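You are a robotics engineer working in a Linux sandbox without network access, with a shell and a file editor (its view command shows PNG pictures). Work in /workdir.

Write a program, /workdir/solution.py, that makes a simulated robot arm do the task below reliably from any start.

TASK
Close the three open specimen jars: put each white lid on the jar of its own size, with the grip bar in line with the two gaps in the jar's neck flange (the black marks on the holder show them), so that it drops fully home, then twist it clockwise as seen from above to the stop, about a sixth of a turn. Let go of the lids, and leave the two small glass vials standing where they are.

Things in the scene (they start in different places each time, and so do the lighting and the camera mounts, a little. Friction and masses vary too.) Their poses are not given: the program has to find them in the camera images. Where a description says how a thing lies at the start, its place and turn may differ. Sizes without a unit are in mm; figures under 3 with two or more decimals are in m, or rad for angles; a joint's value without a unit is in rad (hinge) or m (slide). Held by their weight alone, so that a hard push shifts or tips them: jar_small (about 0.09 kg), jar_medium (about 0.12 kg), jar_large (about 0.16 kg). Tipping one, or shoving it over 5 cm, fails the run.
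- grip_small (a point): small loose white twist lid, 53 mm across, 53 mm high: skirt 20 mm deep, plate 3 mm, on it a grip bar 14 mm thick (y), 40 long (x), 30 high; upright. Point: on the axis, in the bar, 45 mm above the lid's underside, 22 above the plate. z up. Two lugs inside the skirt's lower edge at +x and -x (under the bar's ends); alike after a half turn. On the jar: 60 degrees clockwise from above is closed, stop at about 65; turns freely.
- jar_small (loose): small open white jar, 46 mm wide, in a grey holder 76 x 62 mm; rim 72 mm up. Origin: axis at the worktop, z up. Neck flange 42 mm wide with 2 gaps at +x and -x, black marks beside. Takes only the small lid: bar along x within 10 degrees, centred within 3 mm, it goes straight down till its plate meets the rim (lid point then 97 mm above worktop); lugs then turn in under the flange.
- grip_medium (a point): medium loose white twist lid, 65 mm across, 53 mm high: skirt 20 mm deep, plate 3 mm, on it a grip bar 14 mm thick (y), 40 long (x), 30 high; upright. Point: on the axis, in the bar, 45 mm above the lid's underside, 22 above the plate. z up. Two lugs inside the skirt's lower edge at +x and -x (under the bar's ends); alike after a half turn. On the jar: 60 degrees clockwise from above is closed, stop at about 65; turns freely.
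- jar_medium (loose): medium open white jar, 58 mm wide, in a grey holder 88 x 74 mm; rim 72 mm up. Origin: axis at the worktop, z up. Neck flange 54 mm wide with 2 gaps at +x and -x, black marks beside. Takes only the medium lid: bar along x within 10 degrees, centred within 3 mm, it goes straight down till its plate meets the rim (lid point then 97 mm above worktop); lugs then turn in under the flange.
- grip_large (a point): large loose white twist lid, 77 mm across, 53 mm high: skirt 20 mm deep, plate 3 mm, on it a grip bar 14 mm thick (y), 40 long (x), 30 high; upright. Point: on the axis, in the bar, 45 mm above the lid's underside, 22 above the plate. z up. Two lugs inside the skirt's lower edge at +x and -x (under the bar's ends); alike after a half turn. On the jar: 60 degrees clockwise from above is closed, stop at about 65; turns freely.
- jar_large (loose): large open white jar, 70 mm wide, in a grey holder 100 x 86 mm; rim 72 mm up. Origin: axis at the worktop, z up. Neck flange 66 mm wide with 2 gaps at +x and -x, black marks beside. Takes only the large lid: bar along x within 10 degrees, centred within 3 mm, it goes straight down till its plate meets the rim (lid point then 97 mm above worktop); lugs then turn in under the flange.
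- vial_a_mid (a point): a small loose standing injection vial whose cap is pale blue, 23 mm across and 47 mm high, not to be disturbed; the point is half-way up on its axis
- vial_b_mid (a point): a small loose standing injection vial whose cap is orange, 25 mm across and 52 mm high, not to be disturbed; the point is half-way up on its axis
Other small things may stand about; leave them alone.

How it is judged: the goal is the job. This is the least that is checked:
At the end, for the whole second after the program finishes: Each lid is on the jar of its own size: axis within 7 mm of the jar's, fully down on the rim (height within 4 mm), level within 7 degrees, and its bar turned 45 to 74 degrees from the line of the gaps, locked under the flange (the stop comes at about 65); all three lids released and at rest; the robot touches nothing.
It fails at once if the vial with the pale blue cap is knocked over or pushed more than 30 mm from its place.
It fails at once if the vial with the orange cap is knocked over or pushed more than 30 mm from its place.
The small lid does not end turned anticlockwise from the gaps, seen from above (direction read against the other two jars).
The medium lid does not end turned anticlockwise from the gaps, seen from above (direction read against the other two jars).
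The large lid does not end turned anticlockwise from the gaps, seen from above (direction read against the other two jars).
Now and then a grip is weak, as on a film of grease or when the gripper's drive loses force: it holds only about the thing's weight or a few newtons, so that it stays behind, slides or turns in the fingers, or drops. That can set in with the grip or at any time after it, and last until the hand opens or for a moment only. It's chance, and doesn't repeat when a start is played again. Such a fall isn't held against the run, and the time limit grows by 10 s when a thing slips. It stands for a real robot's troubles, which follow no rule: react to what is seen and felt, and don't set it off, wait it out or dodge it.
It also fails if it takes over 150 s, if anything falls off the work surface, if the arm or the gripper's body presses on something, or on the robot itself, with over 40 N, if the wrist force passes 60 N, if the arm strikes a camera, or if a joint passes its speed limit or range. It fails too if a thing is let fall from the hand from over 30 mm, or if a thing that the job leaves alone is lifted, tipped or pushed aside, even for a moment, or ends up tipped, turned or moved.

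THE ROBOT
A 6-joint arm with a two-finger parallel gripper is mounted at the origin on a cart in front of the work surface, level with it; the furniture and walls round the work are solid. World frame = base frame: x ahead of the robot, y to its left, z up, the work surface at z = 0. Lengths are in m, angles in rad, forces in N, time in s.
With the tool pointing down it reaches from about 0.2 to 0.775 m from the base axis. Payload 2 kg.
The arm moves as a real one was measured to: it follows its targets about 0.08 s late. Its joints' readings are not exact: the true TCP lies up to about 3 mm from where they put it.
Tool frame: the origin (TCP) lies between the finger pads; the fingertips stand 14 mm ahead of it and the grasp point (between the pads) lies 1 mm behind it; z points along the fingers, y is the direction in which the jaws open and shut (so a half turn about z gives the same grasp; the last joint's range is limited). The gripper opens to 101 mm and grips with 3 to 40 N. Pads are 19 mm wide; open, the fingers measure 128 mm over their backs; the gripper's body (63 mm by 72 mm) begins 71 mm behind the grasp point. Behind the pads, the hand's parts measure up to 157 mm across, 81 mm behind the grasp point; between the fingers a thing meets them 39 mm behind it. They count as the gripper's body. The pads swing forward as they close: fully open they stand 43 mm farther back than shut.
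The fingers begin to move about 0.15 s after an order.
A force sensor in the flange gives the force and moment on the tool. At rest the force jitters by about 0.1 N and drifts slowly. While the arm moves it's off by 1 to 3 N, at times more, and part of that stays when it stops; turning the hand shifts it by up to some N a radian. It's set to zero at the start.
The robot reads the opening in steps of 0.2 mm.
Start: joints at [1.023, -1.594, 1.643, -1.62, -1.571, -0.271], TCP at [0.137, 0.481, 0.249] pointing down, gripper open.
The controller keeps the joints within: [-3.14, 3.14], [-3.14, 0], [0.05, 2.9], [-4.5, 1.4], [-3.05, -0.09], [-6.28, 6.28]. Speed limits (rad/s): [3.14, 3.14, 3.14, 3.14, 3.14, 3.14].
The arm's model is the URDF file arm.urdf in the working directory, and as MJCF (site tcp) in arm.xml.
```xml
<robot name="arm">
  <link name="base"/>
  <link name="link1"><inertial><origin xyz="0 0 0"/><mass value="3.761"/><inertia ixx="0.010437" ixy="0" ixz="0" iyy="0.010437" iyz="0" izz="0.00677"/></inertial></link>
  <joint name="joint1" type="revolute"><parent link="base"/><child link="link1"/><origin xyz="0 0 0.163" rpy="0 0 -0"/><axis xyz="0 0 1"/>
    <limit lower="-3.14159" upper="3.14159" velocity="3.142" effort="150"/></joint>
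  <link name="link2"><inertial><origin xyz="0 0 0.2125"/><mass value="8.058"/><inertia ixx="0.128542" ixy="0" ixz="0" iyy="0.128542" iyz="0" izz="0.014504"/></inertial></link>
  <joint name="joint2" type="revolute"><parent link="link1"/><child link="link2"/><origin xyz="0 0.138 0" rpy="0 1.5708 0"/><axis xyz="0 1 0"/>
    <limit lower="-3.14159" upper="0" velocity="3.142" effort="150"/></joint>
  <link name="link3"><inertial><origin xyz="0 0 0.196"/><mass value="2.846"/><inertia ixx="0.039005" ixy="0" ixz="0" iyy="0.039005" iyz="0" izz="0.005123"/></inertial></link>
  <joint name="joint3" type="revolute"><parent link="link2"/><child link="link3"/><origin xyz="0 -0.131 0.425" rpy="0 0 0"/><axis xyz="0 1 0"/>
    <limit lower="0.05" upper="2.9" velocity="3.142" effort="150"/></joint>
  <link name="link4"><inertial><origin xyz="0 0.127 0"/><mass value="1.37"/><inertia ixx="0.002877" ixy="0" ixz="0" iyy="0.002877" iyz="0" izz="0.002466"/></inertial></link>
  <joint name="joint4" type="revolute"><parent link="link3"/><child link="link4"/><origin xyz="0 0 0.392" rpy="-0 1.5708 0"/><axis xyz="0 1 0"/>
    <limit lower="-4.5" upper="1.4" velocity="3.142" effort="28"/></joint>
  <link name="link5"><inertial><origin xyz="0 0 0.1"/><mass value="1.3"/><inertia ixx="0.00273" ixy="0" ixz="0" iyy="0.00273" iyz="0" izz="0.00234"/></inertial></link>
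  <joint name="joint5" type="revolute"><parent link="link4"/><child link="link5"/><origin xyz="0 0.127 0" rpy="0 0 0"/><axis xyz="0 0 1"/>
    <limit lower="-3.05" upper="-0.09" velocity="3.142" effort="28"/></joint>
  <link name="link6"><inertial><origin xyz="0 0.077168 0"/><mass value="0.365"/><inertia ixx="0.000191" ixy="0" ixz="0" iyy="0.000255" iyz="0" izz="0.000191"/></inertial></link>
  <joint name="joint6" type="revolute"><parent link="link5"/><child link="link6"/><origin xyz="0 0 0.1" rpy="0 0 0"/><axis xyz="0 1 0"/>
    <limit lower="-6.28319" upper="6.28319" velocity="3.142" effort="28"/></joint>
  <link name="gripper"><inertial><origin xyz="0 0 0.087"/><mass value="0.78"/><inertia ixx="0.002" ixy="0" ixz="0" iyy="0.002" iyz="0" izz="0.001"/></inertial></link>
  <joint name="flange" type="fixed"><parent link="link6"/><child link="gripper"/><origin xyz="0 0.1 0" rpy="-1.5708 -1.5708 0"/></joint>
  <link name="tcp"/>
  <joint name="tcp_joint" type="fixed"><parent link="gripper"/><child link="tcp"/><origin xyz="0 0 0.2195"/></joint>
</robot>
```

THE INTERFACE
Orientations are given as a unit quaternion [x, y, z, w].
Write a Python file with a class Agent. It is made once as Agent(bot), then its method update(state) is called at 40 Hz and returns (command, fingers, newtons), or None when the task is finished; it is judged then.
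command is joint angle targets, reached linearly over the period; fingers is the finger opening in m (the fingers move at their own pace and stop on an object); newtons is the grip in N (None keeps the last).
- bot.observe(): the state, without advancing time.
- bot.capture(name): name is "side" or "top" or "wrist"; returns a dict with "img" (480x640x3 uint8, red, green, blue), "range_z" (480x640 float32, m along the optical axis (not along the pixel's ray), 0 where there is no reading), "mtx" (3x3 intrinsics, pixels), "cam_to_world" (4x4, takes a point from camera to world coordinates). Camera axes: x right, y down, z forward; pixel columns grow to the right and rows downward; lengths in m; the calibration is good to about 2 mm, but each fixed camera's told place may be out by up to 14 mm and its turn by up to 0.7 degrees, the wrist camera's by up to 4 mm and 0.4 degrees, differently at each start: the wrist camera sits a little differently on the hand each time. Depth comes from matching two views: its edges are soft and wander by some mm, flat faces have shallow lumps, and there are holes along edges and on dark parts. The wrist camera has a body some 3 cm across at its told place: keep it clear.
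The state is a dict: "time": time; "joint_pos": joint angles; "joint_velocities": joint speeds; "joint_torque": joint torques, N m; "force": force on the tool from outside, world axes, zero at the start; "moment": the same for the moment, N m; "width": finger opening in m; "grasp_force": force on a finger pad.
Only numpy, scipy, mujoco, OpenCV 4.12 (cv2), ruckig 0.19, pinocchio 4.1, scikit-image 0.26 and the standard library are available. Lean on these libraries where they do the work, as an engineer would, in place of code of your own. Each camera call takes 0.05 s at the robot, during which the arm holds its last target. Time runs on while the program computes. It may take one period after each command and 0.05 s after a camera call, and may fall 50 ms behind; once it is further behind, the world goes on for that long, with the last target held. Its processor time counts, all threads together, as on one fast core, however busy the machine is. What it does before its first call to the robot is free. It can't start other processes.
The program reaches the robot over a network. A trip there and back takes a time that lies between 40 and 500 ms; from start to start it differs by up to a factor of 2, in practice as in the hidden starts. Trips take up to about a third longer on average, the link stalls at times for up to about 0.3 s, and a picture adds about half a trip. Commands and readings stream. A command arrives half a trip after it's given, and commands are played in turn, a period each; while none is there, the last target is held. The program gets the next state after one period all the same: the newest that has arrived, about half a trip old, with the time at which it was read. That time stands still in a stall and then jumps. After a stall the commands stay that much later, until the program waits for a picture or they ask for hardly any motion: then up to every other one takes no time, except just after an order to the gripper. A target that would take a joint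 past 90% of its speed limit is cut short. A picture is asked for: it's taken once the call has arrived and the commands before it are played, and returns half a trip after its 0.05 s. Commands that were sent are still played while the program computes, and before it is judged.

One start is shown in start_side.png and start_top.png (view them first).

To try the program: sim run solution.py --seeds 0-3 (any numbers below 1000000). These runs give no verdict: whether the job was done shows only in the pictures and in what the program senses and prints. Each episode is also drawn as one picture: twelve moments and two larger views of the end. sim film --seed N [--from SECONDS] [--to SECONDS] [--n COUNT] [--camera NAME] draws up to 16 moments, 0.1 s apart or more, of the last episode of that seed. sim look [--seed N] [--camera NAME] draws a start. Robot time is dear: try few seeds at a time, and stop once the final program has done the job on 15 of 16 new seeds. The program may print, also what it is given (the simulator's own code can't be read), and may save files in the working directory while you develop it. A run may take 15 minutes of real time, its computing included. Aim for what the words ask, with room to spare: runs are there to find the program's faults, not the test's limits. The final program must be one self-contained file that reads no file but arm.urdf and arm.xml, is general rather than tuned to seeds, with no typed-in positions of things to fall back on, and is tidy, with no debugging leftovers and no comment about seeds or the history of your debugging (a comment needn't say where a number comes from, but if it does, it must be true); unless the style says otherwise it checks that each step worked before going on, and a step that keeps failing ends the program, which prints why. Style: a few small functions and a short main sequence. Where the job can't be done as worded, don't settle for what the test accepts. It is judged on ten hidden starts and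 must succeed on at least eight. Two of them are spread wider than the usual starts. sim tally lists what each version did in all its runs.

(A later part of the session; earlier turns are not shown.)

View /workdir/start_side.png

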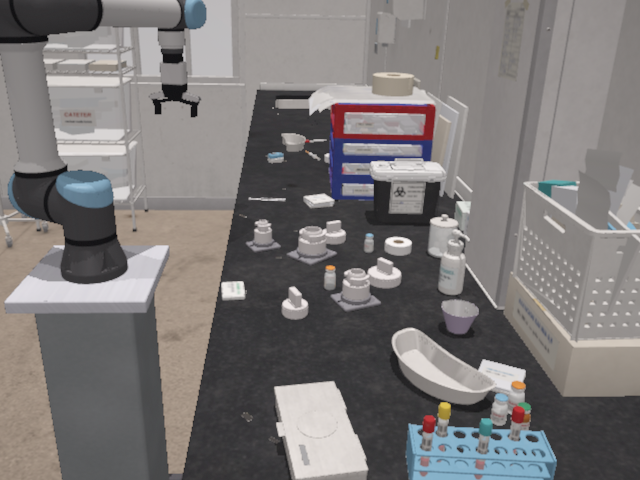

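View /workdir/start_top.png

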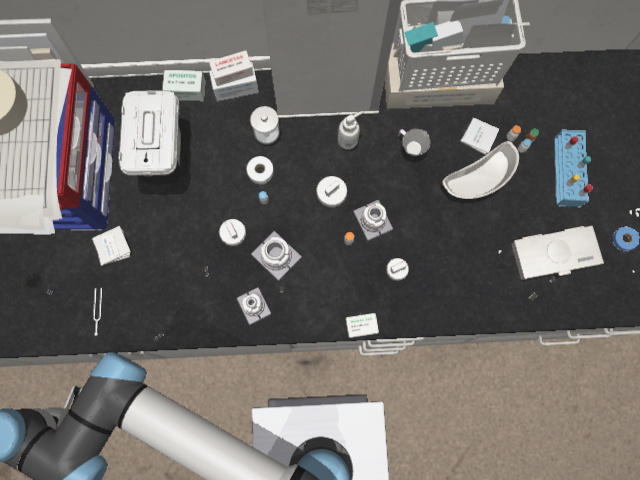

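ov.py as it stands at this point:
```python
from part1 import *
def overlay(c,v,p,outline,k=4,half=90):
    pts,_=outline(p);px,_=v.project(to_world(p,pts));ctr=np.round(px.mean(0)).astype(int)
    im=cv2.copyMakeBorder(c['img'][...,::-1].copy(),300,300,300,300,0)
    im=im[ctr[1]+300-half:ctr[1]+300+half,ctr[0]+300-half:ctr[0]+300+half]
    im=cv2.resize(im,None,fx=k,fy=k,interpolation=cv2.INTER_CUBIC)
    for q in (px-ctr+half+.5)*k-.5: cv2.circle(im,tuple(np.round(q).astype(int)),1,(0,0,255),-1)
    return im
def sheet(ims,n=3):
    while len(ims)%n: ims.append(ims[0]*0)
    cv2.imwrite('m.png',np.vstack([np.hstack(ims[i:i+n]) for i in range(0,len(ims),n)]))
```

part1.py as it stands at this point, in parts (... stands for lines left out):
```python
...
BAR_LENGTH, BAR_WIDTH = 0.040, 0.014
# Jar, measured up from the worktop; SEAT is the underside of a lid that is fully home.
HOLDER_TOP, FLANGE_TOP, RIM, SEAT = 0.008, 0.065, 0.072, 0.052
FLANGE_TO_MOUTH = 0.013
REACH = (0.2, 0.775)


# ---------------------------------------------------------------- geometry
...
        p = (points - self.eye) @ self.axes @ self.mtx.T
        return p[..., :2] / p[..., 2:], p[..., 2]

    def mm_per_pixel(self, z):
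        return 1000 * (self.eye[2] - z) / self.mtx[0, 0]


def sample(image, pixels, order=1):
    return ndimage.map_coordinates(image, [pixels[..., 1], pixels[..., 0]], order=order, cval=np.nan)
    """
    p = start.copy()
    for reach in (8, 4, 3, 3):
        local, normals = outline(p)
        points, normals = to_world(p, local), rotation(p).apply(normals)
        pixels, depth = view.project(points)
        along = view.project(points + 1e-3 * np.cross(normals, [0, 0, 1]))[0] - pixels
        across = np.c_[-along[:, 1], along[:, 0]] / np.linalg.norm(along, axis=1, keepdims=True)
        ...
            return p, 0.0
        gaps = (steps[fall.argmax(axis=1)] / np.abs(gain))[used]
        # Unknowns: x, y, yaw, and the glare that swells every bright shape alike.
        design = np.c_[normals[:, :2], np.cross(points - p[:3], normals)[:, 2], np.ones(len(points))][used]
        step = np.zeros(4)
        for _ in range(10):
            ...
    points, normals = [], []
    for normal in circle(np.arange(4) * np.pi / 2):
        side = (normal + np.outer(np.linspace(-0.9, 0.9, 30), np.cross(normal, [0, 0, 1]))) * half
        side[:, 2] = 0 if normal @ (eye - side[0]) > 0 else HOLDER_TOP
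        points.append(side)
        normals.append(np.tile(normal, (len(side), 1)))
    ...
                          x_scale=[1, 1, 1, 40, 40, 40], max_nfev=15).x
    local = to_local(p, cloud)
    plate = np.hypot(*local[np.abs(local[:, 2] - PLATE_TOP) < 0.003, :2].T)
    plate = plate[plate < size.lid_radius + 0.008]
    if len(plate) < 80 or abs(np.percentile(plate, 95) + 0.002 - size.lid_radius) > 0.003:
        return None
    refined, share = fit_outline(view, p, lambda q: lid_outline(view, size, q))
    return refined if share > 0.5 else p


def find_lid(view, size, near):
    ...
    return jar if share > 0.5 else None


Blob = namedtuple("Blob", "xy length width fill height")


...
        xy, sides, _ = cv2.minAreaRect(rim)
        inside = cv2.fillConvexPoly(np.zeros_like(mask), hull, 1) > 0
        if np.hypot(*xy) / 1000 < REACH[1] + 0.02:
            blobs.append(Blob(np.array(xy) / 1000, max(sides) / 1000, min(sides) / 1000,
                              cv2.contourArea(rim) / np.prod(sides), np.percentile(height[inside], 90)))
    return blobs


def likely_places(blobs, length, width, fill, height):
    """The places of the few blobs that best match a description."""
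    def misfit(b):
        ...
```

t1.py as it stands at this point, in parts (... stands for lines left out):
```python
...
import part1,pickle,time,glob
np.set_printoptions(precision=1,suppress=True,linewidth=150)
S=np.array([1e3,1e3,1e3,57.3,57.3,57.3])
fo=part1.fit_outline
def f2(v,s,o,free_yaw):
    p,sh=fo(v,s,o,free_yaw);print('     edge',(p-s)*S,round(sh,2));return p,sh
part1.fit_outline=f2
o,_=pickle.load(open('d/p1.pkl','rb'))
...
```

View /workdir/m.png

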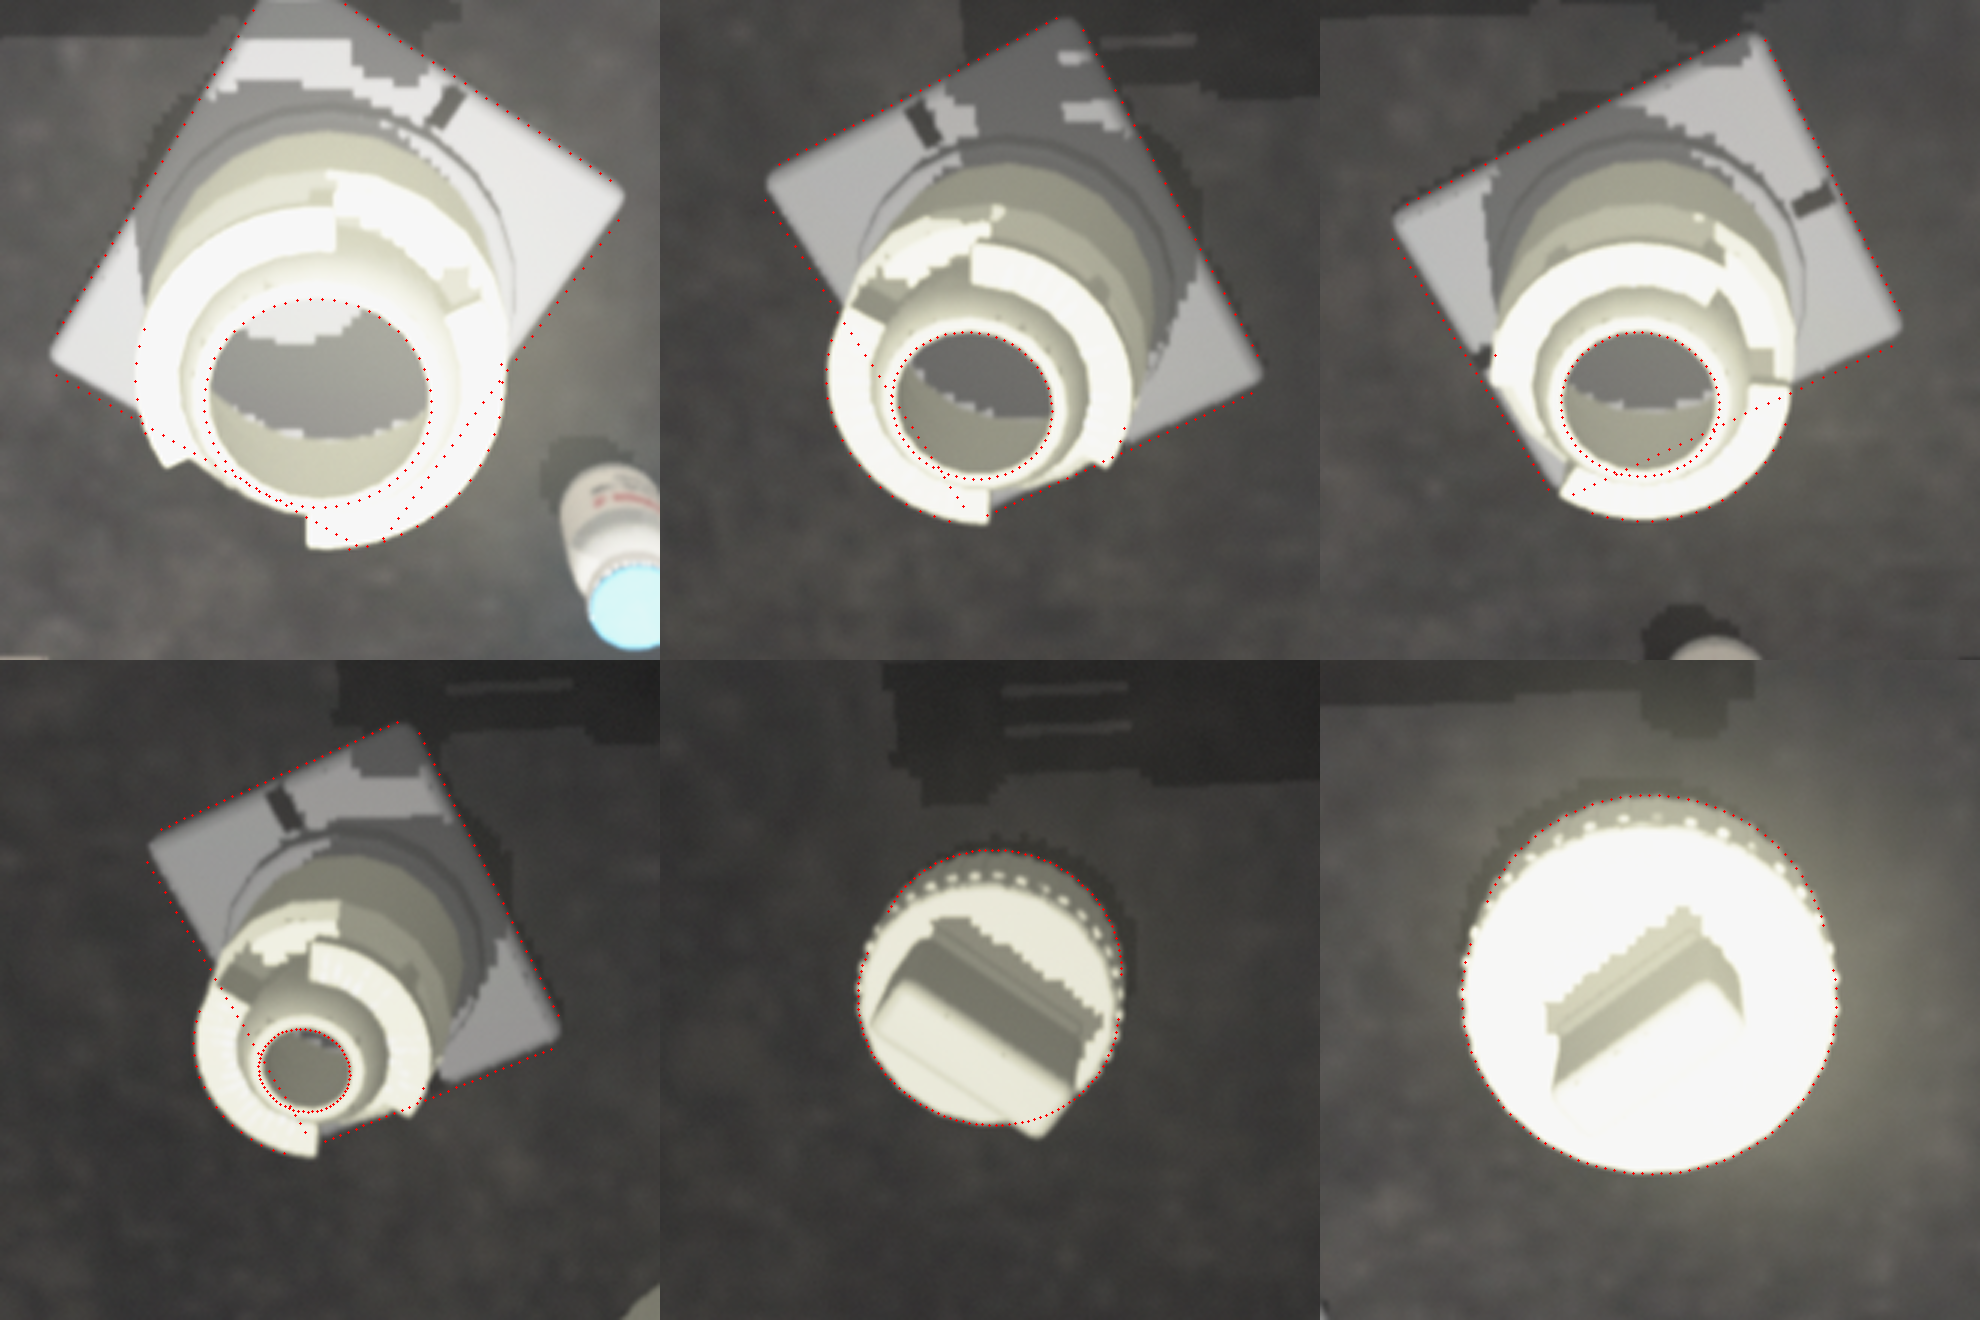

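```bash
cd /workdir; python3 - <<'E'
s=open('part1.py').read()
s=s.replace('''        local, normals = outline(p)
        points, normals''','''        local, normals = outline(p)
        lever = np.cross(local, normals)[:, 2]
        points, normals''').replace("np.cross(points - p[:3], normals)[:, 2], np.ones","lever, np.ones")
s=s.replace("FLANGE_TO_MOUTH = 0.013","FLANGE_TO_MOUTH = 0.0135")
s=s.replace("side[:, 2] = 0 if normal @ (eye - side[0]) > 0 else HOLDER_TOP","side[:, 2] = HOLDER_TOP / 2 if normal @ (eye - side[0]) > 0 else HOLDER_TOP")
s=s.replace('''    plate = plate[plate < size.lid_radius + 0.008]
    if len(plate) < 80 or abs(np.percentile(plate, 95) + 0.002 - size.lid_radius) > 0.003:
        return None
    refined, share = fit_outline(view, p, lambda q: lid_outline(view, size, q))
    return refined if share > 0.5 else p
''','''    if len(plate) < 80:
        return None
    p, share = fit_outline(view, p, lambda q: lid_outline(view, size, q))
    return p if share > 0.4 else None
''')
s=s.replace('''Blob = namedtuple("Blob", "xy length width fill height")''','''Blob = namedtuple("Blob", "xy length width height")''')
s=s.replace('''max(sides) / 1000, min(sides) / 1000,
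                              cv2.contourArea(rim) / np.prod(sides), np.percentile''','''max(sides) / 1000, min(sides) / 1000,
                              np.percentile''')
s=s[:s.index('def likely_places')]+'''def likely_places(blobs, length, width, height):
    """The places of the few blobs that best match a description."""
    def misfit(b):
        return np.linalg.norm([(b.length + b.width - length - width) / 0.010,
                               (b.length - b.width - length + width) / 0.012, (b.height - height) / 0.006])

    return [b.xy for b in sorted(blobs, key=misfit)[:4] if misfit(b) < 6]
'''
s=s.replace('''REACH = (0.2, 0.775)
''','''REACH = 0.775
STOP = np.radians(65)

PERIOD = 0.025
OPENING, GRIP_FORCE = 0.040, 20.0
HOVER = 0.17            # height of the hand for looking and travelling
CONTACT = 5.0           # change of force that counts as touching
ATTEMPTS = 5
''').replace('REACH[1]','REACH')
s=s.replace('''
    def mm_per_pixel(self, z):
        return 1000 * (self.eye[2] - z) / self.mtx[0, 0]
''','')
open('part1.py','w').write(s)
E
cat > part2.py <<'E'


# ---------------------------------------------------------------- robot

class Failure(Exception):
    """The job cannot be finished."""


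class Setback(Exception):
    """A step went wrong in a way that another attempt may put right."""


class Robot:
    """Motions are generators that yield once for each control period."""

    def __init__(self, bot):
        self.bot = bot
        self.model = mujoco.MjModel.from_xml_path("arm.xml")
        self.data = mujoco.MjData(self.model)
        self.state = bot.observe()
        self.joints, self.opening = np.array(self.state["joint_pos"]), OPENING
        place, axes = self.forward(self.joints)
        self.hand = pose(*place, np.arctan2(axes[1, 0], axes[0, 0]))
        self.start = self.hand.copy()
        self.camera_error = np.zeros(3)

    def forward(self, joints):
        self.data.qpos[:] = joints
        mujoco.mj_kinematics(self.model, self.data)
        return self.data.site("tcp").xpos.copy(), self.data.site("tcp").xmat.reshape(3, 3).copy()

    def aim(self, hand):
        """Set the joint targets for a hand pose."""
        wanted = rotation(hand).as_matrix() * [1, -1, -1]
        joints, jacobian = self.joints.copy(), np.zeros((6, 6))
        for _ in range(10):
            place, axes = self.forward(joints)
            error = np.r_[hand[:3] - place, Rotation.from_matrix(wanted @ axes.T).as_rotvec()]
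            if np.abs(error).max() < 1e-6:
                break
            mujoco.mj_comPos(self.model, self.data)
            mujoco.mj_jacSite(self.model, self.data, jacobian[:3], jacobian[3:], self.data.site("tcp").id)
            joints += np.linalg.solve(jacobian, error)
        if np.abs(joints - self.joints).max() > 2.8 * PERIOD:
            raise Failure("the arm cannot reach %s" % hand[:3].round(3))
        self.joints, self.hand = joints, hand

    def follow(self, path, speed, turn_speed, stop=None):
        """Go along path(0..1); returns True if `stop` cut the motion short."""
        legs = np.diff([path(s) for s in np.linspace(0, 1, 9)], axis=0)
        length, turn = (np.linalg.norm(part, axis=1).sum() + 1e-5 for part in (legs[:, :3], legs[:, 3:]))
        limits, profile = InputParameter(1), Trajectory(1)
        limits.target_position = [1.0]
        limits.max_velocity = [min(speed / length, turn_speed / turn)]
        limits.max_acceleration = [min(0.8 / length, 4.0 / turn)]
        limits.max_jerk = [8 * limits.max_acceleration[0]]
        Ruckig(1).calculate(limits, profile)
        for t in np.arange(PERIOD, profile.duration + PERIOD, PERIOD):
            if stop and stop():
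                return True
            self.aim(path(profile.at_time(min(t, profile.duration))[0][0]))
            yield
        return False

    def move(self, goal, speed=0.35, stop=None):
        origin = self.hand
        return (yield from self.follow(lambda s: origin + s * (goal - origin), speed, 1.6, stop))

    def rise(self, speed=0.25):
        yield from self.move(np.r_[self.hand[:2], max(HOVER, self.hand[2]), self.hand[3:]], speed)

    def wait(self, seconds, until=lambda: False):
        for _ in range(round(seconds / PERIOD)):
            if until():
                return
            yield

    def settle(self):
        yield from self.wait(2.0, lambda: np.abs(self.state["joint_pos"] - self.joints).max() < 5e-4)
        yield from self.wait(0.1)

    def lower(self, goal, speed):
        """Move until something is touched; returns whether it was, with the hand at the touch."""
        yield from self.settle()
        free = self.state["force"][2]

        def touching():
            return self.state["force"][2] - free > CONTACT

        if not (yield from self.move(goal, speed, touching)):
            yield from self.settle()
        return touching()

    def set_fingers(self, opening):
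        """Order the fingers and wait until they have moved and come to rest."""
        self.opening = opening
        widths = [self.state["width"]]
        for _ in range(round(2.5 / PERIOD)):
            yield
            widths.append(self.state["width"])
            arrived = widths[-1] > opening - 0.003 if opening else widths[-1] < BAR_WIDTH + 0.003
            if arrived and len(widths) > 8 and np.ptp(widths[-8:]) < 0.0005:
                return

    def holding(self):
        return self.opening == 0 and abs(self.state["width"] - BAR_WIDTH) < 0.004

    def look(self, camera="wrist"):
        yield from self.settle()
        shift = rotation(self.hand).apply(self.camera_error) * (camera == "wrist")
        view = View(self.bot.capture(camera), shift[:2])
        yield
        return view

    def look_at(self, xy, yaw=None):
        """Hover with the point clear of the fingers in the wrist picture, and take it."""
        yaw = inward_yaw(xy) if yaw is None else yaw
        yield from self.move(pose(*(xy[:2] - 0.02 * circle([yaw])[0, :2]), HOVER, yaw))
        return (yield from self.look())


def inward_yaw(xy):
    """The hand's yaw that has the wrist camera on the robot's side, away from walls and shelves."""
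    return np.arctan2(xy[1], xy[0]) - np.pi + 0.25


# ---------------------------------------------------------------- steps

Hold = namedtuple("Hold", "offset pitch")    # the lid's place in the hand, and its tilt between the pads


def hand_for(hold, lid):
    """The hand pose that puts the held lid level at the pose `lid`."""
    hand = np.r_[0, 0, 0, lid[3], hold.pitch * np.sin(lid[3]), -hold.pitch * np.cos(lid[3])]
    hand[:3] = lid[:3] - rotation(hand).apply(hold.offset)
    return hand


def search(robot, find, size, places):
    """Look at each place in turn until `find` sees its thing there."""
    for xy in places:
        found = find((yield from robot.look_at(xy)), size, xy)
        if found is not None:
            return found
    return None


def jar_places(blobs, size):
    return likely_places(blobs, *size.holder, 0.053)


def lid_places(blobs, size):
    return likely_places(blobs, 2 * size.lid_radius + 0.002, 2 * size.lid_radius, 0.038)


def calibrate_camera(robot, size, jar):
    """A mounting error turns with the hand, so two views of one jar reveal it."""
    first = rotation(robot.hand).as_matrix()
    again = find_jar((yield from robot.look_at(jar, robot.hand[3] + np.pi / 2)), size, jar)
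    if again is None:
        raise Failure("the %s jar was not recognised from a second side" % size.name)
    error = np.linalg.solve((first - rotation(robot.hand).as_matrix())[:2, :2], (again - jar)[:2])
    robot.camera_error[:2] = error


def grasp(robot, lid, yaw):
    """Close the fingers on the lid's bar, with the hand's yaw as near `yaw` as the bar allows."""
    hand = lid.copy()
    hand[3] = nearest_half_turn(lid[3], yaw)
    if np.hypot(*lid[4:]) < np.radians(4):
        hand[4:] = 0
    above, grip = (np.r_[to_world(hand, [0, 0, GRIP_HEIGHT + z]), hand[3:]] for z in (0.035, 0))
    yield from robot.move(np.r_[above[:2], HOVER, above[3:]])
    yield from robot.move(above)
    if (yield from robot.lower(grip, 0.05)):
        raise Setback("the fingers met something on the way to the bar")
    yield from robot.set_fingers(0)
    if not robot.holding():
        raise Setback("the fingers did not close on the bar")


def measure_hold(robot, size):
    view = yield from robot.look()
    expected = np.r_[to_world(robot.hand, [0, 0, -GRIP_HEIGHT]), robot.hand[3:]]
    lid = fit_lid(view, size, expected) if robot.holding() else None
    if lid is None:
        raise Setback("the lid is not in the hand")
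    axis = (rotation(robot.hand).inv() * rotation(lid)).apply([0, 0, 1])
    pitch = np.arctan2(axis[0], axis[2])
    return Hold(to_local(robot.hand, lid[:3]), pitch if abs(pitch) > np.radians(2) else 0.0)


def carry(robot, hold, jar, blobs):
    goal = hand_for(hold, pose(*jar[:2], HOVER - GRIP_HEIGHT, jar[3]))
    yield from robot.move(goal, 0.2, lambda: not robot.holding())


def seat(robot, hold, jar):
    def at(z):
        return hand_for(hold, pose(*jar[:2], z, jar[3]))

    yield from robot.move(at(RIM + 0.012), 0.15)
    touched = yield from robot.lower(at(SEAT + 0.003), 0.025)
    if touched:
        raise Setback("the lid did not go down on the jar")
    touched = yield from robot.lower(at(SEAT - 0.002), 0.005)
    yield from robot.move(at(SEAT))


def twist(robot, hold, jar):
    begin, end = robot.hand[3], jar[3] - STOP - np.radians(5)
    yield from robot.follow(lambda s: hand_for(hold, pose(*jar[:2], SEAT, begin + s * (end - begin))), 0.05, 0.6)
    yield from robot.settle()


def close_jar(robot, size, jar, lid, blobs):
    jar[3] = nearest_half_turn(jar[3], inward_yaw(jar) + STOP / 2)
    yield from grasp(robot, lid, inward_yaw(lid))
    yield from robot.rise(0.15)
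    hold = yield from measure_hold(robot, size)
    yield from carry(robot, hold, jar, blobs)
    hold = yield from measure_hold(robot, size)
    yield from seat(robot, hold, jar)
    yield from twist(robot, hold, jar)
    yield from robot.set_fingers(OPENING)
    yield from robot.rise()
    view = yield from robot.look_at(jar, robot.hand[3])
    j, l = find_jar(view, size, jar), find_lid(view, size, jar)
    print('RESULT', j, l)
    if j is not None and l is not None:
        print('RESULT', size.name, 'jar moved', (j - jar)[:2] * 1e3, np.degrees(nearest_half_turn(j[3] - jar[3], 0)), 'lid', (l - j)[:3] * 1e3, np.degrees(nearest_half_turn(j[3] - l[3], 1)))


def main(robot):
    blobs = find_blobs((yield from robot.look("top")))
    for size in SIZES:
        jar = yield from search(robot, find_jar, size, jar_places(blobs, size))
        if size is SIZES[0]:
            yield from calibrate_camera(robot, size, jar)
            jar = yield from search(robot, find_jar, size, [jar[:2]])
        lid = yield from search(robot, find_lid, size, lid_places(blobs, size))
        yield from close_jar(robot, size, jar, lid, blobs)


class Agent:
    def __init__(self, bot):
        self.robot = Robot(bot)
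        self.script = main(self.robot)

    def update(self, state):
        self.robot.state = state
        try:
            next(self.script)
        except StopIteration:
            return None
        except Failure as failure:
            print("Giving up:", failure)
            return None
        return self.robot.joints, self.robot.opening, GRIP_FORCE
E
cat > hook.py <<'E'

# ---- development logging
import pickle, time as _t, inspect, traceback
np.set_printoptions(precision=2,suppress=True,linewidth=170)
_S=np.array([1e3,1e3,1e3,57.3,57.3,57.3]); _L={'shots':[],'log':[],'ev':[]}; _R=[None]
def _say(*a):
    s='%6.2f '%_R[0].state['time']+' '.join(str(x) for x in a); _L['ev'].append(s)
def _fmt(r):
    if isinstance(r,np.ndarray) and r.shape==(6,): return r*_S
    if isinstance(r,Hold): return (r.offset*1e3,round(r.pitch*57.3,1))
    return r if isinstance(r,(bool,np.bool_,float,type(None))) else ''
def _wrap(n):
    f=globals().get(n)
    if f is None: return
    if inspect.isgeneratorfunction(f):
        def g(*a,**k):
            _say('>',n)
            r=yield from f(*a,**k); _say('<',n,_fmt(r),_R[0].camera_error*1e3 if n.startswith('calib') else ''); return r
    else:
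        def g(*a,**k):
            r=f(*a,**k)
            if n=='fit_outline': _say('     edge',(r[0]-a[1])*_S,round(r[1],2))
            else: _say('  ',n,'shot',len(_L['shots'])-1,_fmt(r))
            return r
    globals()[n]=g
for _n in 'fit_outline find_jar find_lid calibrate_camera grasp measure_hold carry seat twist put_back release'.split(): _wrap(_n)
class _Bot:
    def __init__(s,b): s.b=b
    def observe(s): return s.b.observe()
    def capture(s,n):
        c=s.b.capture(n); _L['shots'].append(dict(c,name=n,p=_R[0].hand.copy(),t=_R[0].state['time'],ce=_R[0].camera_error.copy())); return c
_A=Agent
class Agent(_A):
    def __init__(s,bot):
        _A.__init__(s,_Bot(bot)); _R[0]=s.robot
    def update(s,st):
        try: r=_A.update(s,st)
        except Exception: traceback.print_exc(); print(traceback.format_exc()); r=None
        _L['log'].append(np.r_[st['time'],s.robot.hand,s.robot.forward(st['joint_pos'])[0],st['force'],st['moment'],st['width'],st['grasp_force'],st['joint_pos'][5]])
        if r is None:
            import zlib
            n='d/r_%08x.pkl'%zlib.crc32(_L['shots'][0]['mtx'].tobytes()+_L['shots'][0]['cam_to_world'].round(3).tobytes())
            pickle.dump(_L,open(n,'wb')); open(n[:-3]+'txt','w').write('\n'.join(_L['ev'])+'\n'); print(n)
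        return r
E
cat part1.py part2.py hook.py > dev.py; sim run dev.py --seeds 1; cat d/r_*.txt
```

```text
seed 1: ran (74.51 s, 1.18 s of it while the program computed)
  peaks (forces smoothed over 0.04 s; joint_speed as a share of its limit): {'wrist_N': 13.85, 'joint_speed': 0.52}
  printed:
    RESULT [ 0.51 -0.27  0.    0.32  0.    0.  ] [ 0.51 -0.27  0.05  2.36 -0.   -0.  ]
    RESULT small jar moved [0.46 0.85] -5.225202855378265 lid [ 0.04  0.41 51.74] 62.97138091215272
    RESULT [0.55 0.02 0.   0.38 0.   0.  ] [ 0.55  0.02  0.05  2.42 -0.    0.  ]
    RESULT medium jar moved [0.16 0.69] -4.5234804617500215 lid [ 0.11 -0.14 51.73] 63.27706435362117
    RESULT [0.52 0.18 0.   0.93 0.   0.  ] [ 0.52  0.18  0.05  2.94 -0.   -0.  ]
    RESULT large jar moved [-0.08  1.09] -3.942712866321922 lid [ 0.38 -0.3  51.69] 64.85405328432249
    d/r_6243022b.pkl
seed 1 drawn, picture: /workdir/pics/film_4_1.png
1 run
  4.32      edge [-0.14 -0.58  0.   -0.52  0.    0.  ] 0.96
  4.32    find_jar shot 1 [ 515.01 -276.13    0.     23.48    0.      0.  ]
  4.32 > calibrate_camera
  6.54      edge [-0.67  0.92  0.    0.44  0.    0.  ] 0.81
  6.54    find_jar shot 2 [ 517.33 -272.22    0.     24.44    0.      0.  ]
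  6.54 < calibrate_camera None [ 1.51 -2.85  0.  ]
  8.75      edge [ 0.07  0.01  0.   -0.39  0.    0.  ] 0.98
  8.75    find_jar shot 3 [ 514.08 -273.12    0.     23.61    0.      0.  ]
 11.74      edge [-0.13  0.23  0.    0.    0.    0.  ] 0.97
 11.74    find_lid shot 4 [591.72 303.89  -0.09  53.91   0.39   0.15]
 11.74 > grasp
 15.35 < grasp None 
 16.52 > measure_hold
 17.11      edge [-0.22  0.11  0.    0.    0.    0.  ] 0.92
 17.11 < measure_hold (array([  0.65,  -0.74, -43.66]), 0.0) 
 17.11 > carry
 20.41 < carry None 
 20.41 > measure_hold
 20.95      edge [-0.23  0.18  0.    0.    0.    0.  ] 0.68
 20.95 < measure_hold (array([  0.83,  -0.28, -43.65]), 0.0) 
 20.95 > seat
 24.78 < seat None 
 24.78 > twist
 27.55 < twist None 
 29.94      edge [-0.54 -0.15  0.   -1.62  0.    0.  ] 0.93
 29.94    find_jar shot 7 [ 514.54 -272.27    0.     18.39    0.      0.  ]
 29.94      edge [-0.53  1.14  0.    0.    0.    0.  ] 0.76
 29.94    find_lid shot 7 [ 514.59 -271.85   51.74  135.42   -0.13   -0.2 ]
 32.12      edge [-0.9  -1.34  0.   -1.59  0.    0.  ] 0.9
 32.12    find_jar shot 8 [549.    19.03   0.    26.41   0.     0.  ]
 33.76      edge [0.18 0.17 0.   0.   0.   0.  ] 0.99
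 33.76    find_lid shot 9 [421.4  -81.73  -0.27  65.91  -0.     0.09]
 33.76 > grasp
 37.98 < grasp None 
 38.92 > measure_hold
 39.85      edge [-0.02 -0.53  0.    0.    0.    0.  ] 0.96
 39.85 < measure_hold (array([  0.74,  -0.03, -43.26]), 0.0) 
 39.85 > carry
 41.12 < carry None 
 41.12 > measure_hold
 41.77      edge [-1.02 -0.67  0.    0.    0.    0.  ] 0.65
 41.77 < measure_hold (array([  1.09,  -1.24, -43.26]), 0.0) 
 41.77 > seat
 45.62 < seat None 
 45.62 > twist
 48.31 < twist None 
 50.71      edge [-0.84 -0.31  0.    1.89  0.    0.  ] 0.75
 50.71    find_jar shot 12 [549.16  19.72   0.    21.89   0.     0.  ]
 50.71      edge [-0.31  0.82  0.    0.    0.    0.  ] 0.81
 50.71    find_lid shot 12 [549.27  19.58  51.73 138.62  -0.14   0.05]
 53.01      edge [-1.23 -0.22  0.    1.11  0.    0.  ] 0.77
 53.01    find_jar shot 13 [515.56 179.84   0.    57.11   0.     0.  ]
 55.42      edge [ 0.18 -0.27  0.    0.    0.    0.  ] 0.98
 55.42    find_lid shot 14 [ 634.44 -185.28   -0.09 -143.33    0.01    0.16]
 55.42 > grasp
 59.45 < grasp None 
 60.62 > measure_hold
 61.19      edge [-0.42 -0.63  0.    0.    0.    0.  ] 0.9
 61.19 < measure_hold (array([  0.76,  -0.35, -43.51]), 0.0) 
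 61.19 > carry
 63.50 < carry None 
 63.50 > measure_hold
 64.08      edge [-0.62 -0.94  0.    0.    0.    0.  ] 0.7
 64.08 < measure_hold (array([  1.2 ,  -0.73, -43.45]), 0.0) 
 64.08 > seat
 67.87 < seat None 
 67.87 > twist
 70.53 < twist None 
 73.00      edge [-1.08  0.09  0.    1.17  0.    0.  ] 0.67
 73.00    find_jar shot 17 [515.49 180.93   0.    53.17   0.     0.  ]
 73.00      edge [-0.7   0.32  0.    0.    0.    0.  ] 0.99
 73.00    find_lid shot 17 [515.87 180.63  51.69 168.33  -0.06  -0.06]
```

View /workdir/pics/film_4_1.png

```bash
cd /workdir; cat > pl.py <<'E'
import numpy as np,cv2,pickle,sys
def plot(f,t0,t1,out='m2.png'):
    L=np.array(pickle.load(open(f,'rb'))['log']);L=L[(L[:,0]>=t0)&(L[:,0]<=t1)]
    ch=[('z mm',L[:,[3,9]]*1e3),('yaw',L[:,[4]]*57.3),('F',L[:,10:13]),('Mz',L[:,[15]]),('w',L[:,[16]]*1e3),('gf',L[:,[17]])]
    H=190;im=np.full((H*len(ch),1600,3),255,np.uint8);X=lambda t:(t-t0)/(t1-t0)*1500+90
    for k,(n,Y) in enumerate(ch):
        lo,hi=Y.min(),Y.max()+1e-6
        for t in np.arange(np.ceil(t0),t1):
            cv2.line(im,(int(X(t)),k*H),(int(X(t)),k*H+H),(225,)*3);cv2.putText(im,'%d'%t,(int(X(t)),12),0,.4,(0,0,0))
        for j in range(Y.shape[1]):cv2.polylines(im,[np.int32(np.c_[X(L[:,0]),k*H+H-10-(Y[:,j]-lo)/(hi-lo)*(H-25)])],False,[(0,0,255),(0,160,0),(255,0,0)][j])
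        for s,y in((n,H//2),('%.3f'%hi,20),('%.3f'%lo,H-8)):cv2.putText(im,s,(2,k*H+y),0,.5,(0,0,0))
    cv2.imwrite(out,im)
if __name__=='__main__':plot(sys.argv[1],*map(float,sys.argv[2:4]))
E
python3 pl.py d/r_6243022b.pkl 34 50; python3 -c "
from ov import *
import pickle
L=pickle.load(open('d/r_6243022b.pkl','rb'))['shots']
sheet([L[i]['img'][...,::-1] for i in (5,6,7,10,11,12,15,16,17)])"
```

View /workdir/m.png

View /workdir/m2.png

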